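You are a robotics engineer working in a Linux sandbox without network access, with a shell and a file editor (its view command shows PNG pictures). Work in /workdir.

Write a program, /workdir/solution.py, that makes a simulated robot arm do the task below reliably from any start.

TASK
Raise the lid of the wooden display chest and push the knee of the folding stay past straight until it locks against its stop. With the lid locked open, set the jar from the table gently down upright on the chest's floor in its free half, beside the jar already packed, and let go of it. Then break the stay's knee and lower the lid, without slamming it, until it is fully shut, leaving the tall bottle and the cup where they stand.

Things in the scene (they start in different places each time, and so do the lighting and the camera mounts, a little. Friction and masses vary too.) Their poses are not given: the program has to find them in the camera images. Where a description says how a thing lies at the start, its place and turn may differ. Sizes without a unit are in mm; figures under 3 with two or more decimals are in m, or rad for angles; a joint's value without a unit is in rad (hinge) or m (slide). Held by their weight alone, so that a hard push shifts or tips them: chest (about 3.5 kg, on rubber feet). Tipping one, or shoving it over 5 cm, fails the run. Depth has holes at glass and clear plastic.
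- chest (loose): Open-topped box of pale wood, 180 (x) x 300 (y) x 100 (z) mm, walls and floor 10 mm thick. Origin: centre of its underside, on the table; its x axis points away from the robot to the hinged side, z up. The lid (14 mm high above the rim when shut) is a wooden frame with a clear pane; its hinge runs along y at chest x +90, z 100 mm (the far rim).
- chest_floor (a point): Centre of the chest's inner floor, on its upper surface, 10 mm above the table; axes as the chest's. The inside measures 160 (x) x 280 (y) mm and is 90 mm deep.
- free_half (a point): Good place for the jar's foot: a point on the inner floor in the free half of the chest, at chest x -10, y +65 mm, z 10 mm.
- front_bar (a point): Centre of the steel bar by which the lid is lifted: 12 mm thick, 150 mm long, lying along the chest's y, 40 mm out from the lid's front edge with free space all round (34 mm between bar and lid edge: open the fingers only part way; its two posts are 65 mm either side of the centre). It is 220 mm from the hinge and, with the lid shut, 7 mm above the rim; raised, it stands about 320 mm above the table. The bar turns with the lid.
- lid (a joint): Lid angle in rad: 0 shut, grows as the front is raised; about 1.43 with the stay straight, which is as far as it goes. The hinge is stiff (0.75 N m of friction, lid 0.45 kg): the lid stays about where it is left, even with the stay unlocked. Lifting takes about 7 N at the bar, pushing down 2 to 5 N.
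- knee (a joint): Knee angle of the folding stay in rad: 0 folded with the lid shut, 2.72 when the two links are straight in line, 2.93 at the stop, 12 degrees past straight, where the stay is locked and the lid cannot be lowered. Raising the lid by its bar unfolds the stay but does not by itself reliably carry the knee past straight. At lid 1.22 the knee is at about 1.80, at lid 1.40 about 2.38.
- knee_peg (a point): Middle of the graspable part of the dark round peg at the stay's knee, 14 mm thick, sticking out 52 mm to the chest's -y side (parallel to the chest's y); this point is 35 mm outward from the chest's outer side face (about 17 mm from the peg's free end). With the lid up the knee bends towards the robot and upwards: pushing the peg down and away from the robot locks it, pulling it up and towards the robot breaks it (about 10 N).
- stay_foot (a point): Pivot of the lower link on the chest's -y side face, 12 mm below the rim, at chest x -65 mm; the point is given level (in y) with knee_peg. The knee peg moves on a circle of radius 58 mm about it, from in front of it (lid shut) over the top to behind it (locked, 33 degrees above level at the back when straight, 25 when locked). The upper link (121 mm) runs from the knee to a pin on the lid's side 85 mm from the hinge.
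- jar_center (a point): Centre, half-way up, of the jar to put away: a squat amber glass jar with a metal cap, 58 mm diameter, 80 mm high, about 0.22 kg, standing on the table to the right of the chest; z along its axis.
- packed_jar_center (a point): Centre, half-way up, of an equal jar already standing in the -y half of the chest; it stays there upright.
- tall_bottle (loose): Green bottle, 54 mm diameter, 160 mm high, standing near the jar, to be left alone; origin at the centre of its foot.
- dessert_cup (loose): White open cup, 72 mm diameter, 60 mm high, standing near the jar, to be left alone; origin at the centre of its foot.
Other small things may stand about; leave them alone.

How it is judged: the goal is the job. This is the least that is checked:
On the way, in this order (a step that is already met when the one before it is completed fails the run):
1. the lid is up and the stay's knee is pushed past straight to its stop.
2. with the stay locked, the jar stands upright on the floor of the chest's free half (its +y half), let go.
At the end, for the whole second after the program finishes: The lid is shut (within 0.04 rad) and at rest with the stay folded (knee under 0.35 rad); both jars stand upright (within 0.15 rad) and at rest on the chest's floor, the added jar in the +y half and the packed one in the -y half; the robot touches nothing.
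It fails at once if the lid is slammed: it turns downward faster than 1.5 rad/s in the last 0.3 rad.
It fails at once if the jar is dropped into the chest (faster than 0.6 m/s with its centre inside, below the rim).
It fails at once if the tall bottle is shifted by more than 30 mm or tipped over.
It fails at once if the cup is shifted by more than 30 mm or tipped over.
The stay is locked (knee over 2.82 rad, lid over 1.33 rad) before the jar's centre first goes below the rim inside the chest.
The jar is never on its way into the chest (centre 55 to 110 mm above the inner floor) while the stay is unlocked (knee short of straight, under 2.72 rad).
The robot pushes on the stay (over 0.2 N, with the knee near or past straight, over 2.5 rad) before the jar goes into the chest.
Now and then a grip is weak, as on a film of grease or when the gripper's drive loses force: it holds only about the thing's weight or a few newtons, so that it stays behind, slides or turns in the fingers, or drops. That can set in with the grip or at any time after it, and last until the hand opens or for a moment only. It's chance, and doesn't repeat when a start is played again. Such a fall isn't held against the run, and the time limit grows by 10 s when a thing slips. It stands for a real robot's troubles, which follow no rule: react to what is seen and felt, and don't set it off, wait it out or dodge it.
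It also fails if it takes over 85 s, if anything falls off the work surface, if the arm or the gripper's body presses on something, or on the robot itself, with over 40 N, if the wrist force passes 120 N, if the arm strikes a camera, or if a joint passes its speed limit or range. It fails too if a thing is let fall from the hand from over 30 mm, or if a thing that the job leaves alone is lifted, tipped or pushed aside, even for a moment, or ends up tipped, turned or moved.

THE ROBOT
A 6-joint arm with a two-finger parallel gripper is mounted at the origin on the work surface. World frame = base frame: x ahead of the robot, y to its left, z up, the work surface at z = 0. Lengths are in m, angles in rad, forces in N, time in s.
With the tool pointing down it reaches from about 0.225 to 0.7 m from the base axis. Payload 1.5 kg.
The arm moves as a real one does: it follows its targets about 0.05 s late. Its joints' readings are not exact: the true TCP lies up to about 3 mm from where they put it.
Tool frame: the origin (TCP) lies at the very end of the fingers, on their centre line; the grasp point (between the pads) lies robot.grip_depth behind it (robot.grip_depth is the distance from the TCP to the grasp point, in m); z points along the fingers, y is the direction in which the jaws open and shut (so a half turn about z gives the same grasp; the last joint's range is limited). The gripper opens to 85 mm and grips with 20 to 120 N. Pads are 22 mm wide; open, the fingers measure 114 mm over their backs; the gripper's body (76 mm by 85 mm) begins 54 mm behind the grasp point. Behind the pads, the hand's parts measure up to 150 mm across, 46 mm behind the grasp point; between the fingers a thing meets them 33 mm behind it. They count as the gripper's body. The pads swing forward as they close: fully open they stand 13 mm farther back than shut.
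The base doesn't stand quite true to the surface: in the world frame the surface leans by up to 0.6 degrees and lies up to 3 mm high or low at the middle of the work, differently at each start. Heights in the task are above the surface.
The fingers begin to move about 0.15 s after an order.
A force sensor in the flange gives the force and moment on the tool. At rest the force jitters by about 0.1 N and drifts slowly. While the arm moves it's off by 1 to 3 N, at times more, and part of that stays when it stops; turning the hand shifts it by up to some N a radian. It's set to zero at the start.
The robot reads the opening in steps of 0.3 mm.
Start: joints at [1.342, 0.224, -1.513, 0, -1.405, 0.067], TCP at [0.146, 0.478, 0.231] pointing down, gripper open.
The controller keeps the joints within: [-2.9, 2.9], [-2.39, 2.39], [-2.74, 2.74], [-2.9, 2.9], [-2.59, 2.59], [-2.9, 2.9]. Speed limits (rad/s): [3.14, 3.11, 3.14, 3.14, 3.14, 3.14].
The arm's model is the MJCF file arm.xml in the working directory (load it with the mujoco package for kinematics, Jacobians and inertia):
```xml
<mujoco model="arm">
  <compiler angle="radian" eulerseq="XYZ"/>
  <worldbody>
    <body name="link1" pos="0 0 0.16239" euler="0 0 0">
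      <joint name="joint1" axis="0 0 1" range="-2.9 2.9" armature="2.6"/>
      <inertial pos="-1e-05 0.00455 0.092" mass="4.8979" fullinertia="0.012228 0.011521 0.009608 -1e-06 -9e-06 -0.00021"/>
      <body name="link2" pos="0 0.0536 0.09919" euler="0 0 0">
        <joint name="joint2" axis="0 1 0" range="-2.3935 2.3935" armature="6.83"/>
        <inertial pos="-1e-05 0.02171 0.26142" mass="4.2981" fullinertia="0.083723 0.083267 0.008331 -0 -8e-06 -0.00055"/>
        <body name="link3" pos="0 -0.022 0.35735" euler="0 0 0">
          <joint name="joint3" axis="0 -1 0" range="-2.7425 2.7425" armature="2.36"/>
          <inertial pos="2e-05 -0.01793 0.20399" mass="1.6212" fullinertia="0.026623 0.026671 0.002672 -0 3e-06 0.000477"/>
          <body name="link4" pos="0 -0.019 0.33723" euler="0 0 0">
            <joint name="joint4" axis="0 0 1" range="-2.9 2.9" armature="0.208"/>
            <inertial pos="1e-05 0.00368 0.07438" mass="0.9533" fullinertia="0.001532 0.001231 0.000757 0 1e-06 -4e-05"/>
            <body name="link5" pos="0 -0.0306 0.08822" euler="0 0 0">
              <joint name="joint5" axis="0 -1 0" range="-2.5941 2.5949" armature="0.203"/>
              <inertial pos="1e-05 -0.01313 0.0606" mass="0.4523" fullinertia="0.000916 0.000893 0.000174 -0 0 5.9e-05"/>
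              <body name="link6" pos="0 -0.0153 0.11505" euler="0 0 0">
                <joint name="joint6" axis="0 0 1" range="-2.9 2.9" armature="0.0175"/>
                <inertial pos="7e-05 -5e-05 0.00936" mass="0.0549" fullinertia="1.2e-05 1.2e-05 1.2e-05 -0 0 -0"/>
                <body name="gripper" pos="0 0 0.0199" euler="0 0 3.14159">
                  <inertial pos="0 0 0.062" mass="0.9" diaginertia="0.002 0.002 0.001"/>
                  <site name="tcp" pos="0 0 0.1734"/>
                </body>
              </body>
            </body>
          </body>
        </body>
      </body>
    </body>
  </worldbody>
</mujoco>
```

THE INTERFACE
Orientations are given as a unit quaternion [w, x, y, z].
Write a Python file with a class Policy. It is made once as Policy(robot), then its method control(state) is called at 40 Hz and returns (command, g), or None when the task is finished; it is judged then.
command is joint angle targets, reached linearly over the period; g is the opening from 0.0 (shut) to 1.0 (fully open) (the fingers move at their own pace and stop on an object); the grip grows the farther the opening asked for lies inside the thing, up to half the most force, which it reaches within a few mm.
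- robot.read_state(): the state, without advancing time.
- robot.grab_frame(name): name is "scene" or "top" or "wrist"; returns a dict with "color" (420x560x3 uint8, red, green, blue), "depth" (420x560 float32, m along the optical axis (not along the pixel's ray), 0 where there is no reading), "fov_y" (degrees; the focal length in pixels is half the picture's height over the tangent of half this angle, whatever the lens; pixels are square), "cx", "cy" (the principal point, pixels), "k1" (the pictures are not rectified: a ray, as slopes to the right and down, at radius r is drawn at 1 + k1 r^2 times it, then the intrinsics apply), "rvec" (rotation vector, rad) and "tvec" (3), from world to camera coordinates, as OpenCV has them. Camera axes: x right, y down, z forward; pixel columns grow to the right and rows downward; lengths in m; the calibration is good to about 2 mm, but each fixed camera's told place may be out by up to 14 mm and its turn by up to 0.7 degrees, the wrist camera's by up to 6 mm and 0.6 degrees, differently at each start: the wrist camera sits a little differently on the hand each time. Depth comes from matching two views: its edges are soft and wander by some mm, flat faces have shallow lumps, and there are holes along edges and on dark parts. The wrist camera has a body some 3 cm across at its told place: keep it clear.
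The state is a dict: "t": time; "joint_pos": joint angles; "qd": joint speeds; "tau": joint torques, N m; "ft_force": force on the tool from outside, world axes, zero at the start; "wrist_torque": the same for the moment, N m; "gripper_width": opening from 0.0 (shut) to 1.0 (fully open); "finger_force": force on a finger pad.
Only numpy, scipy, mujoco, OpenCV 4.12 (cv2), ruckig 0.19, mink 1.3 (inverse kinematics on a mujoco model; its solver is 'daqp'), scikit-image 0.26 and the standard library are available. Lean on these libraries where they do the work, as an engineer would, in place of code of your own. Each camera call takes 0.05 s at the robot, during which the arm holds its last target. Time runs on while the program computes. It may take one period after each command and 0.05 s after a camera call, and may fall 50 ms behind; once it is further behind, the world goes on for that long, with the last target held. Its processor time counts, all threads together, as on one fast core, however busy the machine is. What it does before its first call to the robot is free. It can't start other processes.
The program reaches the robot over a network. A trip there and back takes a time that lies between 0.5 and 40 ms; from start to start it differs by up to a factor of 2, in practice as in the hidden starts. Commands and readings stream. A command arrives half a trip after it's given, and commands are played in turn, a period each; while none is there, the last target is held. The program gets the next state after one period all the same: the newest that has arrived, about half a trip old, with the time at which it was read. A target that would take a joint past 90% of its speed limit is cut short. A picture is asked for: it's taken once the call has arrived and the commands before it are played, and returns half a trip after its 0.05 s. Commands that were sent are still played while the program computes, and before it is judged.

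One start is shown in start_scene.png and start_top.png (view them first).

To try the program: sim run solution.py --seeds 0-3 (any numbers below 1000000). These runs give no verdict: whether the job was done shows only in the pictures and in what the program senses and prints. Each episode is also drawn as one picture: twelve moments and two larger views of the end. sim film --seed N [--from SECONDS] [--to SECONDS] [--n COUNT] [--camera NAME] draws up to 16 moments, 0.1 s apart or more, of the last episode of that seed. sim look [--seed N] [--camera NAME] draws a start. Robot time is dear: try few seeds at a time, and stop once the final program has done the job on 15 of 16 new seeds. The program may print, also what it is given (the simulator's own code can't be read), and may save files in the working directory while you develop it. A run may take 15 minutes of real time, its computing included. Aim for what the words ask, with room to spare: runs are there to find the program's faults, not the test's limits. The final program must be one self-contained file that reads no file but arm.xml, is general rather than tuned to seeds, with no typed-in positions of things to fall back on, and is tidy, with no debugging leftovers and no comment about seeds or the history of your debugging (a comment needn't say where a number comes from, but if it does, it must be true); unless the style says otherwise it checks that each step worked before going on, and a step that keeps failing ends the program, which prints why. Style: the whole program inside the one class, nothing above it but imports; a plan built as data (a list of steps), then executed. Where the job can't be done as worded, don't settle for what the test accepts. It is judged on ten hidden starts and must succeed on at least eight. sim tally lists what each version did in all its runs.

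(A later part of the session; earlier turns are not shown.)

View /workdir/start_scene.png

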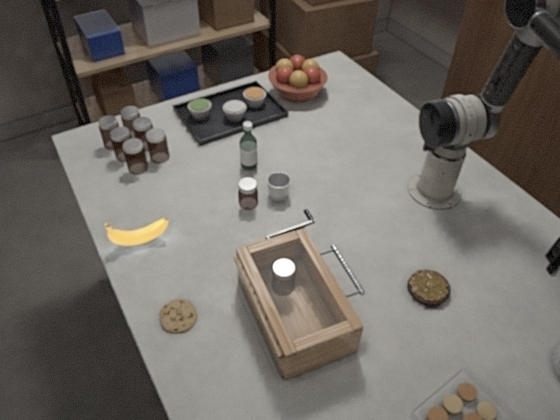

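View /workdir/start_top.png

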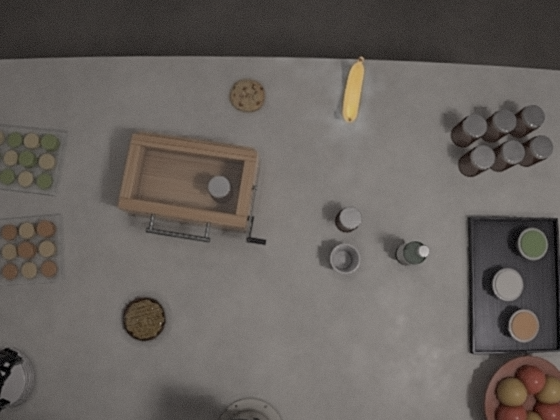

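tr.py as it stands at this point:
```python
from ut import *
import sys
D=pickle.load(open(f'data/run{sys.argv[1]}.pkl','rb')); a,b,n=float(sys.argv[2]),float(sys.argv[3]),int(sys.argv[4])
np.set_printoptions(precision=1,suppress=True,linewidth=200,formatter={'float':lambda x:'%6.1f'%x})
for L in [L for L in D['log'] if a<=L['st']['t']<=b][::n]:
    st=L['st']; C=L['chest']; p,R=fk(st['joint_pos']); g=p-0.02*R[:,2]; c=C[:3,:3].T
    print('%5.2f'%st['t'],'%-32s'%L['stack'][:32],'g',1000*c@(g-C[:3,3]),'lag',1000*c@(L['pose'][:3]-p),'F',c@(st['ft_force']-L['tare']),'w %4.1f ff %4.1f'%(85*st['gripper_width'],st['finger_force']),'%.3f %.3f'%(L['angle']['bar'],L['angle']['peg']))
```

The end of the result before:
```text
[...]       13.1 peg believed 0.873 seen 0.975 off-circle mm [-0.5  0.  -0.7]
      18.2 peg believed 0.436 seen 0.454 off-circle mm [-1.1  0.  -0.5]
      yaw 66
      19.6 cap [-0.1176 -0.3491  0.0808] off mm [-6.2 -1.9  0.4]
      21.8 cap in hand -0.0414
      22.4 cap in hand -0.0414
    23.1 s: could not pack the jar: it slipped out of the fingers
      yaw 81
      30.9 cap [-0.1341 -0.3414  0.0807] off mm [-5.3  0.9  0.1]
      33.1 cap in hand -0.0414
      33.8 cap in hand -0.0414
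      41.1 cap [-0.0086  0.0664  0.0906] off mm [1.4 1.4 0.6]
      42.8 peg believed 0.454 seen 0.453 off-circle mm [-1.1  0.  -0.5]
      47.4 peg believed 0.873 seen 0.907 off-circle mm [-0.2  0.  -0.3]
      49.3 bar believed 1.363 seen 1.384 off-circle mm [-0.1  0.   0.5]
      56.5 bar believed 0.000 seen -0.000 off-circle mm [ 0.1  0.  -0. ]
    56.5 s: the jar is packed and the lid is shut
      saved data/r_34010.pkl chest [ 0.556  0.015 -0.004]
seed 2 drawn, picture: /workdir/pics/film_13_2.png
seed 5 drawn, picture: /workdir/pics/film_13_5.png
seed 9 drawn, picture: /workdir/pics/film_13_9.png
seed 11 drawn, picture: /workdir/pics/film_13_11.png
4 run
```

```bash
cd /workdir; python tr.py 11 22.3 24 1; sim film --seed 11 --from 22.4 --to 23.9 --n 16 --camera wrist; sim film --seed 9 --from 20.5 --to 28 --n 16 --camera scene;
```

```text
22.30 pack_jar/pick_jar/move           g [-117.8 -349.1   82.8] lag [   0.2    0.1    1.0] F [  -0.3    0.3   -2.4] w 55.6 ff 33.1 1.363 0.454
22.32 pack_jar/pick_jar/wait           g [-117.3 -349.4   84.3] lag [  -0.3    0.4   -0.5] F [  -0.1   -0.2   -1.6] w 55.6 ff 33.1 1.363 0.454
22.35 pack_jar/pick_jar/wait           g [-117.0 -349.5   85.1] lag [  -0.7    0.5   -1.3] F [   0.2    0.0   -1.7] w 55.6 ff 33.1 1.363 0.454
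22.38 pack_jar/pick_jar/wait           g [-116.9 -349.6   85.4] lag [  -0.8    0.6   -1.6] F [  -0.1   -0.3   -1.9] w 55.6 ff 33.1 1.363 0.454
22.40 pack_jar/pick_jar/wait           g [-117.0 -349.6   85.3] lag [  -0.7    0.5   -1.5] F [  -0.3    0.0   -3.3] w 55.6 ff 33.0 1.363 0.454
22.43 pack_jar/place_jar/move          g [-117.0 -349.6   85.4] lag [  -0.7    0.5   -1.5] F [   0.4   -0.2   -2.5] w 55.6 ff 33.1 1.363 0.454
22.53 pack_jar/place_jar/move          g [-117.0 -349.5   85.3] lag [  -0.6    0.5   -1.4] F [   0.1   -0.1   -2.7] w 55.6 ff 33.1 1.363 0.454
22.56 pack_jar/place_jar/move          g [-117.0 -349.5   85.3] lag [  -0.6    0.5   -0.9] F [   0.1   -0.1   -2.7] w 55.6 ff 33.1 1.363 0.454
22.58 pack_jar/place_jar/move          g [-117.1 -349.5   85.3] lag [  -0.6    0.5    0.1] F [   0.2   -0.3   -2.5] w 55.6 ff 33.1 1.363 0.454
22.61 pack_jar/place_jar/move          g [-117.1 -349.5   85.3] lag [  -0.6    0.5    1.6] F [  -0.2    0.1   -2.4] w 55.6 ff 33.1 1.363 0.454
22.63 pack_jar/place_jar/move          g [-117.2 -349.5   85.4] lag [  -0.5    0.5    3.8] F [   0.3   -0.3   -2.8] w 55.6 ff 33.1 1.363 0.454
22.66 pack_jar/place_jar/move          g [-117.6 -349.3   85.3] lag [  -0.1    0.2    6.8] F [   0.5   -0.7   -2.9] w 55.6 ff 33.1 1.363 0.454
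22.68 pack_jar/place_jar/move          g [-118.2 -349.0   85.4] lag [   0.6   -0.1   10.5] F [   0.1   -0.5   -3.5] w 55.6 ff 33.0 1.363 0.454
22.71 pack_jar/place_jar/move          g [-118.8 -348.6   85.9] lag [   1.3   -0.5   14.5] F [  -0.3   -0.7   -4.3] w 55.6 ff 33.0 1.363 0.454
22.73 pack_jar/place_jar/move          g [-119.4 -348.3   87.3] lag [   1.9   -0.8   18.3] F [  -0.4   -0.2   -5.3] w 55.6 ff 33.0 1.363 0.454
22.76 pack_jar/place_jar/move          g [-119.8 -348.1   89.7] lag [   2.4   -1.0   21.5] F [  -0.4   -0.3   -5.2] w 55.6 ff 32.7 1.363 0.454
22.78 pack_jar/place_jar/move          g [-120.1 -348.0   93.1] lag [   2.6   -1.2   24.1] F [  -0.1   -0.4   -4.5] w 55.6 ff 31.5 1.363 0.454
22.81 pack_jar/place_jar/move          g [-120.1 -347.9   97.5] lag [   2.7   -1.2   25.9] F [   0.3    0.0   -3.2] w 55.6 ff 28.9 1.363 0.454
22.83 pack_jar/place_jar/move          g [-120.0 -348.0  102.7] lag [   2.6   -1.1   26.9] F [   0.7    0.1   -3.2] w 55.6 ff 21.9 1.363 0.454
22.86 pack_jar/place_jar/move          g [-119.7 -348.1  108.7] lag [   2.3   -1.0   27.1] F [   0.5   -1.2   -0.8] w 53.6 ff  0.0 1.363 0.454
22.88 pack_jar/place_jar/move          g [-119.4 -348.3  115.2] lag [   2.0   -0.8   26.9] F [  -1.1   -0.2   -2.6] w 50.6 ff 14.8 1.363 0.454
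22.91 pack_jar/place_jar/move          g [-119.1 -348.5  121.9] lag [   1.6   -0.6   26.5] F [  -0.4   -0.3   -0.6] w 48.4 ff  0.0 1.363 0.454
22.93 pack_jar/place_jar/move          g [-118.8 -348.7  128.7] lag [   1.3   -0.5   25.9] F [   0.1    0.2    0.3] w 44.6 ff  0.0 1.363 0.454
22.96 pack_jar/place_jar/move          g [-118.5 -348.8  135.5] lag [   1.0   -0.3   25.3] F [   0.6    0.9    0.7] w 40.8 ff  0.0 1.363 0.454
22.98 pack_jar/place_jar/move          g [-118.3 -348.9  142.1] lag [   0.7   -0.2   24.6] F [   0.3    1.2    0.9] w 37.0 ff  0.0 1.363 0.454
23.01 pack_jar/place_jar/move          g [-118.2 -349.0  148.7] lag [   0.6    0.1   23.6] F [  -0.6    0.1    0.9] w 33.1 ff  0.0 1.363 0.454
23.03 pack_jar/place_jar/move          g [-118.1 -349.0  155.1] lag [   0.3    0.6   22.2] F [  -0.8    0.2   -0.1] w 29.0 ff  0.0 1.363 0.454
23.06 let_go/wait                      g [-118.0 -349.0  161.3] lag [   0.3    0.6   16.0] F [  -0.8   -0.1    0.1] w 25.2 ff  0.0 1.363 0.454
23.08 let_go/wait                      g [-118.0 -349.1  167.3] lag [   0.2    0.6   10.0] F [   0.9   -0.3    0.3] w 21.1 ff  0.0 1.363 0.454
23.11 let_go/wait                      g [-117.9 -349.1  173.0] lag [   0.1    0.7    4.3] F [   0.0    0.4    0.3] w 17.0 ff  0.0 1.363 0.454
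23.13 let_go/wait                      g [-117.5 -349.3  177.4] lag [  -0.4    0.9   -0.0] F [  -0.1    0.7    2.0] w 13.1 ff  0.0 1.363 0.454
23.16 let_go/wait                      g [-116.8 -349.7  179.8] lag [  -1.0    1.3   -2.5] F [   0.0    0.0    2.6] w  9.0 ff  0.0 1.363 0.454
23.18 let_go/wait                      g [-116.5 -349.8  180.6] lag [  -1.4    1.5   -3.3] F [  -0.0   -0.4    1.5] w  5.2 ff  0.0 1.363 0.454
23.21 let_go/wait                      g [-116.6 -349.8  180.4] lag [  -1.3    1.4   -3.1] F [  -0.2   -0.1   -1.2] w  1.4 ff  0.0 1.363 0.454
23.23 let_go/wait                      g [-116.6 -349.8  180.5] lag [  -1.3    1.5   -3.2] F [   0.5   -0.4    0.1] w  0.3 ff  0.0 1.363 0.454
23.26 let_go/wait                      g [-116.6 -349.8  180.5] lag [  -1.3    1.4   -3.1] F [  -0.4   -0.2   -0.8] w  2.7 ff  0.0 1.363 0.454
23.28 let_go/wait                      g [-116.6 -349.8  180.5] lag [  -1.3    1.4   -3.2] F [   0.1   -0.0   -0.3] w  6.0 ff  0.0 1.363 0.454
23.31 let_go/wait                      g [-116.6 -349.8  180.5] lag [  -1.3    1.4   -3.2] F [  -0.4    0.1   -0.1] w  9.9 ff  0.0 1.363 0.454
23.33 let_go/wait                      g [-116.6 -349.8  180.5] lag [  -1.3    1.4   -3.2] F [  -0.6    0.0    0.0] w 13.4 ff  0.0 1.363 0.454
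23.36 let_go/wait                      g [-116.6 -349.8  180.5] lag [  -1.3    1.4   -3.2] F [  -0.1   -0.2   -0.5] w 17.2 ff  0.0 1.363 0.454
23.38 let_go/wait                      g [-116.6 -349.8  180.5] lag [  -1.3    1.4   -3.2] F [   0.1   -0.3   -0.4] w 20.8 ff  0.0 1.363 0.454
23.41 let_go/wait                      g [-116.6 -349.8  180.5] lag [  -1.3    1.4   -3.2] F [  -0.6   -0.1   -0.5] w 24.6 ff  0.0 1.363 0.454
23.43 let_go/wait                      g [-116.6 -349.8  180.5] lag [  -1.3    1.4   -3.2] F [  -0.3   -0.1    0.0] w 28.5 ff  0.0 1.363 0.454
23.46 let_go/move                      g [-116.6 -349.8  180.5] lag [  -1.3    1.4   -3.2] F [   0.1    0.3   -0.3] w 32.0 ff  0.0 1.363 0.454
23.48 let_go/move                      g [-116.7 -349.7  180.4] lag [  -1.2    1.4   -2.9] F [   0.2    0.2   -0.2] w 35.9 ff  0.0 1.363 0.454
23.51 let_go/move                      g [-116.9 -349.6  180.2] lag [  -1.0    1.3   -2.2] F [  -0.6    0.2   -0.5] w 39.4 ff  0.0 1.363 0.454
23.53 let_go/move                      g [-117.0 -349.5  180.0] lag [  -0.8    1.2   -1.1] F [  -0.4    0.2   -0.5] w 43.2 ff  0.0 1.363 0.454
23.56 let_go/move                      g [-117.2 -349.5  179.8] lag [  -0.7    1.1    0.6] F [  -0.1    0.1   -0.3] w 47.1 ff  0.0 1.363 0.454
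23.58 let_go/move                      g [-117.3 -349.4  179.7] lag [  -0.6    1.1    3.0] F [  -0.8    0.1   -0.9] w 50.6 ff  0.0 1.363 0.454
23.61 let_go/move                      g [-117.3 -349.4  179.7] lag [  -0.6    1.1    6.0] F [   0.1    0.0   -0.3] w 54.5 ff  0.0 1.363 0.454
23.63 let_go/move                      g [-117.7 -349.2  179.7] lag [  -0.1    0.8    9.8] F [   0.2   -0.1   -0.6] w 58.0 ff  0.0 1.363 0.454
23.66 let_go/move                      g [-118.7 -348.7  179.7] lag [   0.9    0.3   14.2] F [   0.1    0.0    0.0] w 61.6 ff  0.0 1.363 0.454
23.68 let_go/move                      g [-120.0 -348.0  179.9] lag [   2.3   -0.4   19.3] F [  -0.6   -0.4   -1.6] w 65.1 ff  0.0 1.363 0.454
23.71 let_go/move                      g [-121.2 -347.4  181.0] lag [   3.6   -1.1   24.2] F [  -0.7    0.4   -2.3] w 68.7 ff  0.0 1.363 0.454
23.73 let_go/move                      g [-121.9 -347.0  183.4] lag [   4.4   -1.5   28.5] F [  -0.5    0.8   -3.5] w 72.3 ff  0.0 1.363 0.454
23.76 let_go/move                      g [-122.3 -346.8  187.2] lag [   4.8   -1.7   32.2] F [  -0.1    0.7   -1.8] w 75.5 ff  0.0 1.363 0.454
23.78 let_go/move                      g [-122.3 -346.8  192.1] lag [   4.8   -1.8   35.3] F [  -0.1    0.5   -1.9] w 78.8 ff  0.0 1.363 0.454
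23.81 let_go/move                      g [-122.2 -346.9  198.1] lag [   4.7   -1.7   37.7] F [  -0.3    1.0   -2.1] w 79.7 ff  0.0 1.363 0.454
23.83 let_go/move                      g [-122.0 -347.0  205.0] lag [   4.5   -1.6   39.4] F [  -0.7    0.5   -2.0] w 79.9 ff  0.0 1.363 0.454
23.86 let_go/move                      g [-121.8 -347.1  212.7] lag [   4.3   -1.5   40.4] F [  -0.7    0.9   -1.1] w 79.9 ff  0.0 1.363 0.454
23.88 let_go/move                      g [-121.5 -347.2  221.1] lag [   4.0   -1.3   40.8] F [  -0.8    0.0   -0.1] w 79.9 ff  0.0 1.363 0.454
23.91 let_go/move                      g [-121.3 -347.4  229.9] lag [   3.8   -1.2   40.8] F [  -0.3    0.4   -0.3] w 79.9 ff  0.0 1.363 0.454
23.93 let_go/move                      g [-121.0 -347.5  238.9] lag [   3.5   -1.0   40.4] F [  -0.0    0.4   -0.6] w 79.9 ff  0.0 1.363 0.454
23.96 let_go/move                      g [-120.7 -347.6  248.1] lag [   3.2   -0.9   39.9] F [   0.6   -0.2   -0.2] w 79.9 ff  0.0 1.363 0.454
23.98 let_go/move                      g [-120.5 -347.8  257.3] lag [   2.9   -0.7   39.1] F [  -0.2   -0.7   -0.6] w 79.9 ff  0.0 1.363 0.454
picture: /workdir/pics/part_1_11.png
picture: /workdir/pics/part_2_9.png
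```

View /workdir/pics/part_1_11.png

View /workdir/pics/part_2_9.png

```bash
cd /workdir; python tr.py 11 21.1 22.4 2; python tr.py 11 32.5 34.5 4; python tr.py 9 22.4 24.8 3; python tr.py 9 28 30.6 3
```

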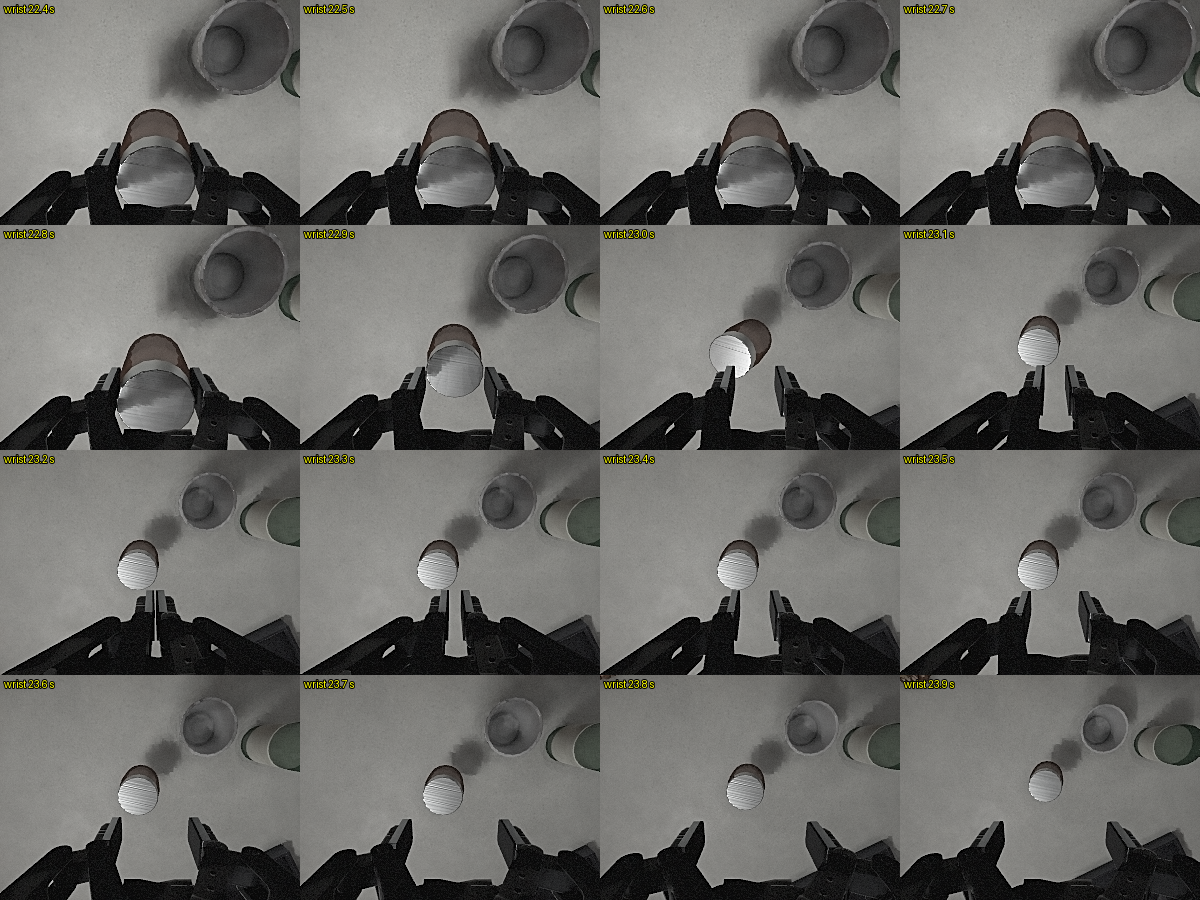

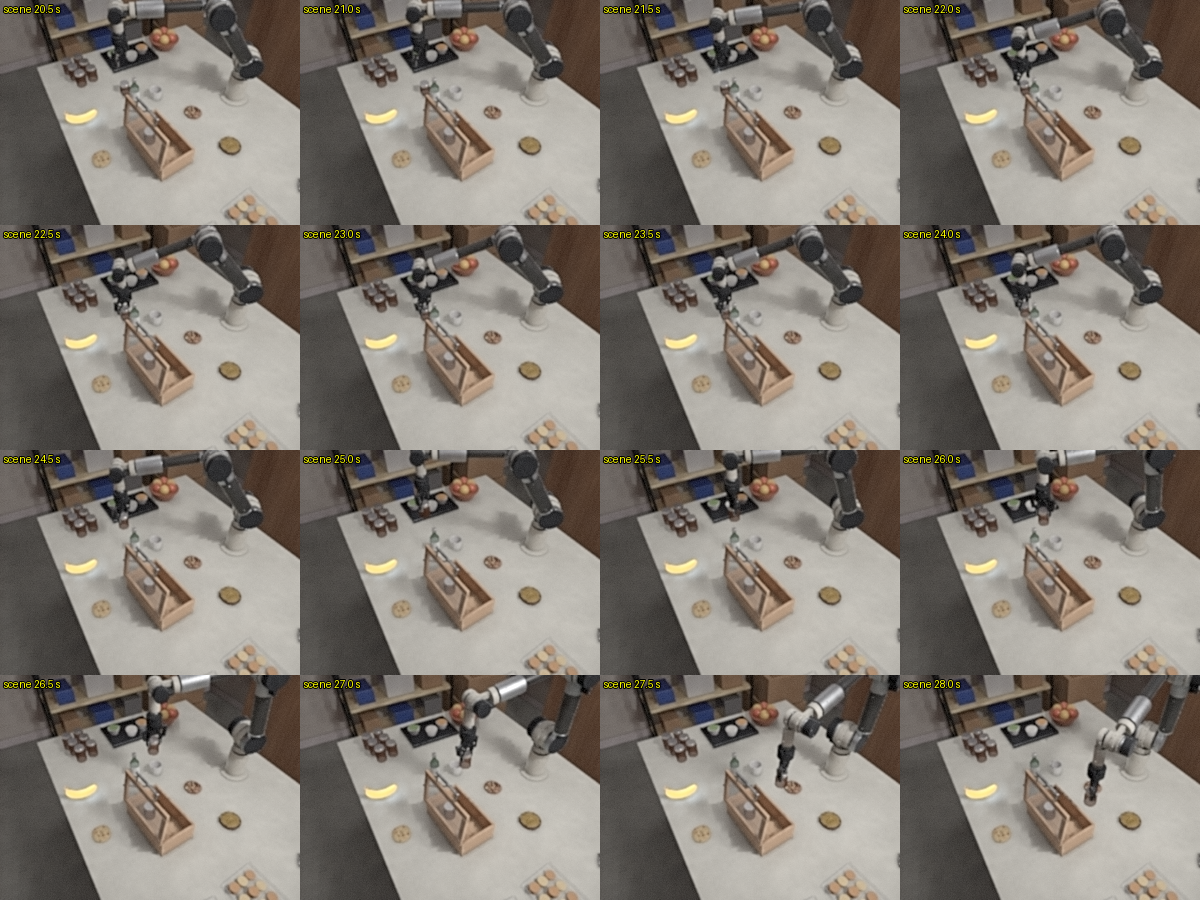

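```text
21.10 pack_jar/pick_jar/grip           g [-118.2 -348.6   58.4] lag [   0.6   -0.5    0.4] F [  -0.5   -0.0   -0.3] w 79.9 ff  0.0 1.363 0.454
21.15 pack_jar/pick_jar/grip           g [-118.3 -348.7   58.4] lag [   0.7   -0.4    0.4] F [   0.1    0.1    0.3] w 79.9 ff  0.0 1.363 0.454
21.20 pack_jar/pick_jar/grip           g [-118.3 -348.8   58.4] lag [   0.7   -0.3    0.4] F [  -0.0    0.1   -0.2] w 79.9 ff  0.0 1.363 0.454
21.25 pack_jar/pick_jar/grip           g [-118.3 -348.8   58.4] lag [   0.8   -0.2    0.4] F [  -0.2    0.3   -0.1] w 76.9 ff  0.0 1.363 0.454
21.30 pack_jar/pick_jar/grip           g [-118.3 -348.8   58.4] lag [   0.8   -0.2    0.4] F [   0.0    0.1    0.3] w 73.4 ff  0.0 1.363 0.454
21.35 pack_jar/pick_jar/grip           g [-118.3 -348.9   58.4] lag [   0.8   -0.2    0.4] F [  -0.1    0.4    0.1] w 70.1 ff  0.0 1.363 0.454
21.40 pack_jar/pick_jar/grip           g [-118.4 -348.9   58.4] lag [   0.8   -0.2    0.4] F [  -0.3   -0.0    0.0] w 66.5 ff  0.0 1.363 0.454
21.45 pack_jar/pick_jar/grip           g [-118.4 -348.9   58.4] lag [   0.8   -0.2    0.4] F [  -0.4    0.1    0.3] w 63.0 ff  0.0 1.363 0.454
21.50 pack_jar/pick_jar/grip           g [-118.4 -348.9   58.4] lag [   0.8   -0.2    0.4] F [  -0.1    0.3    0.1] w 59.4 ff  0.0 1.363 0.454
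21.55 pack_jar/pick_jar/grip           g [-118.2 -348.9   58.6] lag [   0.6   -0.1    0.4] F [  -1.4    0.5    8.8] w 56.1 ff 17.8 1.363 0.454
21.60 pack_jar/pick_jar/grip           g [-117.9 -349.1   58.9] lag [   0.1    0.2    1.0] F [  -4.4    2.0   24.9] w 54.7 ff 58.1 1.363 0.454
21.65 pack_jar/pick_jar/grip           g [-117.8 -349.2   59.0] lag [  -0.1    0.3    1.8] F [  -3.4    1.7   19.4] w 54.7 ff 59.2 1.363 0.454
21.70 pack_jar/pick_jar/grip           g [-117.8 -349.2   59.0] lag [  -0.3    0.3    2.6] F [  -3.5    1.2   18.3] w 54.7 ff 59.4 1.363 0.454
21.75 pack_jar/pick_jar/grip           g [-117.8 -349.2   59.0] lag [  -0.4    0.3    2.8] F [  -0.1   -0.5    0.7] w 54.5 ff 62.5 1.363 0.454
21.80 pack_jar/pick_jar/grip           g [-117.8 -349.2   59.1] lag [  -0.4    0.3    2.8] F [  -0.2   -0.1   -1.9] w 54.5 ff 62.2 1.363 0.454
21.93 pack_jar/pick_jar/move           g [-117.8 -349.1   59.4] lag [  -0.3    0.3    2.7] F [  -0.2    0.6   -2.5] w 55.6 ff 33.8 1.363 0.454
21.98 pack_jar/pick_jar/move           g [-118.1 -349.0   59.8] lag [   0.0    0.1    3.7] F [  -0.6    0.2   -2.2] w 55.6 ff 33.2 1.363 0.454
22.02 pack_jar/pick_jar/move           g [-118.3 -348.9   60.4] lag [   0.3   -0.0    6.5] F [  -0.3    0.2   -2.9] w 55.6 ff 33.1 1.363 0.454
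22.07 pack_jar/pick_jar/move           g [-118.9 -348.6   61.7] lag [   1.0   -0.4   10.0] F [   0.0   -0.4   -3.2] w 55.6 ff 33.1 1.363 0.454
22.12 pack_jar/pick_jar/move           g [-120.1 -348.0   64.4] lag [   2.4   -1.1   12.2] F [  -1.0   -0.2   -3.7] w 55.6 ff 33.1 1.363 0.454
22.18 pack_jar/pick_jar/move           g [-120.5 -347.7   69.1] lag [   2.9   -1.4   11.7] F [  -0.5   -0.1   -2.7] w 55.6 ff 33.1 1.363 0.454
22.23 pack_jar/pick_jar/move           g [-119.7 -348.2   75.1] lag [   2.2   -0.9    8.1] F [  -0.4    0.0   -2.8] w 55.6 ff 33.1 1.363 0.454
22.27 pack_jar/pick_jar/move           g [-118.4 -348.8   80.7] lag [   0.8   -0.2    3.1] F [  -0.2   -0.1   -1.9] w 55.6 ff 33.1 1.363 0.454
22.32 pack_jar/pick_jar/wait           g [-117.3 -349.4   84.3] lag [  -0.3    0.4   -0.5] F [  -0.1   -0.2   -1.6] w 55.6 ff 33.1 1.363 0.454
22.38 pack_jar/pick_jar/wait           g [-116.9 -349.6   85.4] lag [  -0.8    0.6   -1.6] F [  -0.1   -0.3   -1.9] w 55.6 ff 33.1 1.363 0.454
32.50 pack_jar/pick_jar/grip           g [-134.5 -341.1   57.5] lag [   0.4   -0.3    1.2] F [   0.5   -0.4   -0.0] w 78.6 ff  0.0 1.363 0.454
32.60 pack_jar/pick_jar/grip           g [-134.5 -341.1   57.5] lag [   0.4   -0.3    1.2] F [   0.3   -0.2   -0.2] w 71.7 ff  0.0 1.363 0.454
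32.70 pack_jar/pick_jar/grip           g [-134.5 -341.1   57.5] lag [   0.4   -0.3    1.2] F [   0.6   -0.1   -0.2] w 64.6 ff  0.0 1.363 0.454
32.80 pack_jar/pick_jar/grip           g [-134.3 -341.2   57.8] lag [   0.2   -0.2    0.9] F [   2.4   -0.4   -0.2] w 57.8 ff  1.3 1.363 0.454
32.90 pack_jar/pick_jar/grip           g [-134.0 -341.4   58.8] lag [  -0.1    0.0    0.3] F [   0.4    0.0   -2.4] w 54.5 ff 63.5 1.363 0.454
33.00 pack_jar/pick_jar/grip           g [-134.0 -341.4   58.8] lag [  -0.1    0.0    0.3] F [   0.4    0.1   -2.7] w 54.5 ff 63.5 1.363 0.454
33.10 pack_jar/pick_jar/move           g [-134.0 -341.4   58.8] lag [  -0.1    0.0    0.3] F [   0.3    0.3   -2.5] w 54.5 ff 63.5 1.363 0.454
33.27 pack_jar/pick_jar/move           g [-134.0 -341.4   58.8] lag [  -0.1    0.0    3.4] F [   0.7    0.1   -2.5] w 54.5 ff 63.5 1.363 0.454
33.38 pack_jar/pick_jar/move           g [-133.9 -341.4   60.9] lag [  -0.2    0.1   10.4] F [   0.9    0.1   -3.3] w 54.5 ff 63.6 1.363 0.454
33.48 pack_jar/pick_jar/move           g [-136.9 -339.9   68.8] lag [   2.9   -1.6   11.8] F [   0.4    0.8   -3.4] w 54.5 ff 63.6 1.363 0.454
33.58 pack_jar/pick_jar/move           g [-135.7 -340.5   79.8] lag [   1.6   -0.9    3.9] F [   0.3   -0.9   -1.5] w 54.5 ff 63.6 1.363 0.454
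33.67 pack_jar/pick_jar/wait           g [-133.8 -341.5   84.8] lag [  -0.4    0.1   -1.1] F [   0.9   -0.4   -2.0] w 54.5 ff 63.6 1.363 0.454
33.85 pack_jar/place_jar/move          g [-134.0 -341.4   84.9] lag [  -0.2    0.0   -0.9] F [   0.6    0.0   -2.7] w 54.5 ff 63.6 1.363 0.454
33.95 pack_jar/place_jar/move          g [-134.2 -341.3   84.9] lag [   0.1   -0.1    4.2] F [   0.5   -0.1   -2.6] w 54.5 ff 63.6 1.363 0.454
34.05 pack_jar/place_jar/move          g [-135.5 -340.6   87.4] lag [   1.5   -0.8   18.0] F [   0.8   -0.5   -4.9] w 54.5 ff 63.6 1.363 0.454
34.15 pack_jar/place_jar/move          g [-136.2 -340.2  102.7] lag [   2.2   -1.2   26.9] F [   0.1   -0.3   -5.1] w 54.5 ff 63.6 1.363 0.454
34.25 pack_jar/place_jar/move          g [-135.3 -340.7  128.2] lag [   1.3   -0.7   26.3] F [  -1.0   -0.7   -2.6] w 54.5 ff 63.6 1.363 0.454
34.35 pack_jar/place_jar/move          g [-134.6 -341.1  154.5] lag [   0.4    0.3   22.7] F [   0.8   -0.5   -1.8] w 54.5 ff 63.6 1.363 0.454
34.45 pack_jar/place_jar/move          g [-134.4 -341.1  177.6] lag [  -0.9    8.0   12.6] F [  -0.0    0.3   -1.7] w 54.5 ff 63.7 1.363 0.454
22.42 pack_jar/pick_jar/grip           g [ -72.1 -440.5   58.1] lag [   0.2    0.0    0.3] F [  -0.3    0.1   -0.0] w 79.9 ff  0.0 1.371 0.436
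22.49 pack_jar/pick_jar/grip           g [ -71.9 -440.6   58.1] lag [   0.0    0.1    0.3] F [  -0.1    0.0   -0.1] w 79.9 ff  0.0 1.371 0.436
22.57 pack_jar/pick_jar/grip           g [ -71.9 -440.6   58.1] lag [  -0.1    0.2    0.3] F [  -0.2    0.3   -0.0] w 78.6 ff  0.0 1.371 0.436
22.64 pack_jar/pick_jar/grip           g [ -72.0 -440.5   57.9] lag [   0.1    0.1    0.6] F [   0.1    0.3   -0.5] w 73.4 ff  0.0 1.371 0.436
22.72 pack_jar/pick_jar/grip           g [ -72.3 -440.4   57.6] lag [   0.4   -0.1    0.9] F [  -0.1   -0.2   -0.7] w 68.2 ff  0.0 1.371 0.436
22.79 pack_jar/pick_jar/grip           g [ -72.3 -440.3   57.5] lag [   0.4   -0.1    0.9] F [  -0.1    0.0   -0.4] w 63.0 ff  0.0 1.371 0.436
22.87 pack_jar/pick_jar/grip           g [ -72.3 -440.4   57.5] lag [   0.4   -0.1    0.9] F [  -0.1   -0.2    0.0] w 57.8 ff  0.2 1.371 0.436
22.94 pack_jar/pick_jar/grip           g [ -72.0 -440.6   58.2] lag [  -0.0    0.2    1.1] F [  -1.7    1.4   15.7] w 54.2 ff 60.1 1.371 0.436
23.02 pack_jar/pick_jar/grip           g [ -72.1 -440.6   58.4] lag [  -0.1    0.2    1.2] F [  -1.1   -0.4    4.0] w 54.2 ff 62.1 1.371 0.436
23.09 pack_jar/pick_jar/grip           g [ -72.1 -440.6   58.4] lag [  -0.1    0.2    1.3] F [  -1.6   -0.5    3.9] w 54.2 ff 62.2 1.371 0.436
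23.17 pack_jar/pick_jar/move           g [ -72.1 -440.6   58.4] lag [  -0.1    0.2    1.4] F [  -1.1   -0.1    3.6] w 54.2 ff 62.2 1.371 0.436
23.32 pack_jar/pick_jar/move           g [ -72.2 -440.4   58.5] lag [   0.1    0.0    2.9] F [  -0.4    0.2   -1.7] w 53.9 ff 63.2 1.371 0.436
23.39 pack_jar/pick_jar/move           g [ -72.2 -440.4   58.9] lag [   0.1    0.0    8.2] F [  -0.0    0.0   -3.8] w 53.9 ff 63.5 1.371 0.436
23.47 pack_jar/pick_jar/move           g [ -73.0 -439.9   61.8] lag [   1.0   -0.6   12.7] F [   0.2   -0.0   -4.1] w 53.9 ff 63.5 1.371 0.436
23.54 pack_jar/pick_jar/move           g [ -74.9 -438.5   68.1] lag [   3.1   -2.0   12.9] F [   0.1    0.8   -3.2] w 53.9 ff 63.5 1.371 0.436
23.62 pack_jar/pick_jar/move           g [ -74.1 -439.1   76.9] lag [   2.2   -1.4    6.5] F [   0.0    0.6   -3.0] w 53.9 ff 63.6 1.371 0.436
23.69 pack_jar/pick_jar/wait           g [ -72.3 -440.3   83.3] lag [   0.4   -0.1    0.2] F [   0.2   -0.0   -1.9] w 53.9 ff 63.6 1.371 0.436
23.77 pack_jar/pick_jar/wait           g [ -71.9 -440.6   84.4] lag [  -0.1    0.2   -1.0] F [  -0.2    0.3   -3.7] w 53.9 ff 63.6 1.371 0.436
23.93 pack_jar/place_jar/move          g [ -72.0 -440.5   84.4] lag [   0.1    0.1   -0.3] F [  -0.4    0.2   -3.3] w 53.9 ff 63.6 1.371 0.436
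24.00 pack_jar/place_jar/move          g [ -72.2 -440.4   84.4] lag [   0.3   -0.0    4.4] F [  -0.2    0.1   -3.8] w 53.9 ff 63.6 1.371 0.436
24.07 pack_jar/place_jar/move          g [ -72.8 -440.0   85.6] lag [   0.9   -0.5   14.4] F [  -0.0   -0.8   -5.1] w 53.9 ff 63.6 1.371 0.436
24.15 pack_jar/place_jar/move          g [ -73.6 -439.4   92.7] lag [   1.8   -1.1   24.2] F [  -1.3    0.4   -5.6] w 53.9 ff 63.6 1.371 0.436
24.23 pack_jar/place_jar/move          g [ -73.5 -439.5  108.2] lag [   1.7   -1.0   27.3] F [  -0.2    0.1   -5.6] w 53.9 ff 63.6 1.371 0.436
24.30 pack_jar/place_jar/move          g [ -72.8 -440.0  128.3] lag [   0.9   -0.5   26.0] F [  -0.3    0.4   -3.0] w 53.9 ff 63.6 1.371 0.436
24.38 pack_jar/place_jar/move          g [ -72.3 -440.3  148.4] lag [   0.4   -0.1   24.6] F [   0.2   -0.2   -3.5] w 53.9 ff 63.6 1.371 0.436
24.45 pack_jar/place_jar/move          g [ -72.2 -440.4  167.5] lag [   0.3   -0.1   24.3] F [   0.5    0.2   -3.6] w 53.9 ff 63.6 1.371 0.436
24.52 pack_jar/place_jar/move          g [ -72.3 -440.3  186.2] lag [   0.4   -0.1   24.4] F [   0.3    0.1   -4.3] w 53.9 ff 63.6 1.371 0.436
24.60 pack_jar/place_jar/move          g [ -72.3 -440.3  204.9] lag [   0.4   -0.1   24.2] F [   0.4    0.4   -4.0] w 53.9 ff 63.6 1.371 0.436
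24.68 pack_jar/place_jar/move          g [ -72.3 -440.4  223.6] lag [   0.3    0.1   21.5] F [  -0.8   -0.1   -3.3] w 53.9 ff 63.6 1.371 0.436
24.75 pack_jar/place_jar/move          g [ -72.1 -440.5  241.2] lag [  -0.6    2.0   13.9] F [   0.0    0.7   -1.6] w 53.9 ff 63.7 1.371 0.436
28.00 pack_jar/place_jar/move          g [-128.9   64.7  197.1] lag [  24.9    0.2   -4.1] F [   1.3    2.6   -3.3] w 53.9 ff 63.6 1.371 0.436
28.07 pack_jar/place_jar/move          g [-109.3   66.4  197.7] lag [  24.0   -1.5   -4.7] F [   2.4    2.4   -2.8] w 53.9 ff 63.6 1.371 0.436
28.15 pack_jar/place_jar/move          g [ -89.9   66.4  197.7] lag [  23.5   -1.4   -4.7] F [   3.0    2.4   -3.4] w 53.9 ff 63.6 1.371 0.436
28.23 pack_jar/place_jar/move          g [ -71.0   66.2  197.5] lag [  23.4   -1.3   -4.5] F [   2.3    2.8   -3.2] w 53.9 ff 63.6 1.371 0.436
28.30 pack_jar/place_jar/move          g [ -52.2   66.1  197.5] lag [  22.2   -1.2   -4.7] F [   3.9    2.8   -4.1] w 53.9 ff 63.6 1.371 0.436
28.38 pack_jar/place_jar/move          g [ -33.8   66.2  197.5] lag [  16.4   -1.2   -7.6] F [   3.8    2.7   -2.7] w 53.9 ff 63.6 1.371 0.436
28.45 pack_jar/place_jar/move          g [ -18.3   66.3  195.9] lag [   6.9   -1.4  -15.0] F [   4.4    2.6   -1.5] w 53.9 ff 63.7 1.371 0.436
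28.52 pack_jar/place_jar/move          g [ -11.0   66.0  189.0] lag [   0.9   -1.0  -23.4] F [   4.1    2.2   -1.5] w 53.9 ff 63.7 1.371 0.436
28.60 pack_jar/place_jar/move          g [  -7.7   66.3  176.9] lag [  -2.5   -1.3  -29.8] F [   4.7    2.6   -2.3] w 53.9 ff 63.7 1.371 0.436
28.68 pack_jar/place_jar/move          g [  -7.0   66.5  160.2] lag [  -3.2   -1.5  -30.8] F [   3.7    2.1   -1.8] w 53.9 ff 63.7 1.371 0.436
28.75 pack_jar/place_jar/move          g [  -8.0   66.2  141.3] lag [  -2.2   -1.3  -25.1] F [   3.4    3.1   -3.5] w 53.9 ff 63.6 1.371 0.436
28.82 pack_jar/place_jar/move          g [  -8.6   66.0  125.2] lag [  -1.5   -1.1  -15.7] F [   2.5    2.1   -4.0] w 53.9 ff 63.6 1.371 0.436
28.90 pack_jar/place_jar/move          g [  -8.9   66.0  115.2] lag [  -1.2   -1.0   -7.2] F [   2.1    1.9   -4.2] w 53.9 ff 63.6 1.371 0.436
28.98 pack_jar/place_jar/wait          g [  -9.1   65.9  111.3] lag [  -1.0   -1.0   -3.3] F [   3.4    3.0   -3.6] w 53.9 ff 63.6 1.371 0.436
29.05 pack_jar/place_jar/wait          g [  -8.9   66.0  111.0] lag [  -1.1   -1.0   -3.0] F [   3.3    2.8   -2.9] w 53.9 ff 63.6 1.371 0.436
29.12 pack_jar/place_jar/set_down      g [  -8.9   66.0  110.8] lag [  -1.2   -1.0   -4.8] F [   0.1   -0.0   -0.3] w 53.9 ff 63.6 1.371 0.436
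29.20 pack_jar/place_jar/set_down      g [  -8.9   66.0  109.6] lag [  -1.2   -1.0   -6.6] F [  -0.1    0.7    0.0] w 53.9 ff 63.6 1.371 0.436
29.27 pack_jar/place_jar/set_down      g [  -9.1   65.5  106.0] lag [  -1.0   -0.6   -6.0] F [   0.1   -0.5    0.1] w 53.9 ff 63.6 1.371 0.436
29.35 pack_jar/place_jar/set_down      g [  -9.7   65.1  101.7] lag [  -0.3   -0.1   -4.7] F [  -0.9   -0.1   -0.4] w 53.9 ff 63.6 1.371 0.436
29.43 pack_jar/place_jar/set_down      g [ -10.0   65.0   98.0] lag [  -0.0    0.0   -4.0] F [  -0.2    0.3   -0.4] w 53.9 ff 63.6 1.371 0.436
29.50 pack_jar/place_jar/set_down      g [  -9.9   64.9   94.8] lag [  -0.1    0.1   -3.8] F [  -0.3    0.1   -0.2] w 53.9 ff 63.6 1.371 0.436
29.57 pack_jar/place_jar/set_down      g [  -9.9   65.0   91.8] lag [  -0.1    0.0   -3.8] F [  -0.1   -0.3   -0.2] w 53.9 ff 63.6 1.371 0.436
29.65 pack_jar/place_jar/set_down      g [ -10.0   64.9   88.7] lag [  -0.0    0.1   -3.7] F [  -0.2   -0.0    0.3] w 53.9 ff 63.6 1.371 0.436
29.73 pack_jar/place_jar/set_down      g [ -10.0   64.9   85.7] lag [  -0.0    0.1   -3.7] F [  -0.7    0.0    0.1] w 53.9 ff 63.6 1.371 0.436
29.80 pack_jar/place_jar/set_down      g [ -10.0   64.9   82.7] lag [  -0.0    0.1   -3.7] F [  -0.4    0.2    0.0] w 53.9 ff 63.6 1.371 0.436
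29.88 pack_jar/place_jar/set_down      g [ -10.0   64.9   79.6] lag [  -0.0    0.0   -3.6] F [  -0.4    0.0   -0.1] w 53.9 ff 63.6 1.371 0.436
29.95 pack_jar/place_jar/set_down      g [ -10.0   64.9   76.6] lag [  -0.0    0.1   -3.3] F [  -0.1    0.6   -0.1] w 53.9 ff 63.6 1.371 0.436
30.02 pack_jar/place_jar/set_down      g [ -10.0   64.9   73.7] lag [   0.0    0.1   -2.1] F [   0.2    0.6   -0.3] w 53.9 ff 63.6 1.371 0.436
30.10 pack_jar/place_jar/set_down      g [ -10.1   64.9   71.6] lag [   0.2    0.1   -1.2] F [  -0.1    0.1   -0.3] w 53.9 ff 63.6 1.371 0.436
30.18 pack_jar/place_jar/set_down      g [ -10.1   64.9   70.3] lag [   0.1    0.1   -0.7] F [   0.3    0.2   -0.1] w 53.9 ff 63.6 1.371 0.436
30.25 pack_jar/place_jar/set_down      g [ -10.0   64.9   69.6] lag [   0.0    0.1   -0.8] F [   0.1    0.5    0.2] w 53.9 ff 63.6 1.371 0.436
30.32 pack_jar/place_jar/set_down      g [  -9.9   65.0   69.1] lag [  -0.1    0.0   -1.0] F [   0.3    0.5    0.1] w 53.9 ff 63.6 1.371 0.436
30.40 pack_jar/place_jar/set_down      g [  -9.9   65.0   68.4] lag [  -0.1    0.0   -1.0] F [   0.0   -0.2   -0.3] w 53.9 ff 63.6 1.371 0.436
30.48 pack_jar/place_jar/set_down      g [  -9.9   64.9   67.6] lag [  -0.1    0.1   -1.0] F [   0.1    0.2    0.2] w 53.9 ff 63.6 1.371 0.436
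30.55 let_go/wait                      g [  -9.9   65.0   67.2] lag [  -0.1    0.0    0.1] F [  -0.7    0.1    7.8] w 53.9 ff 64.6 1.371 0.436
```

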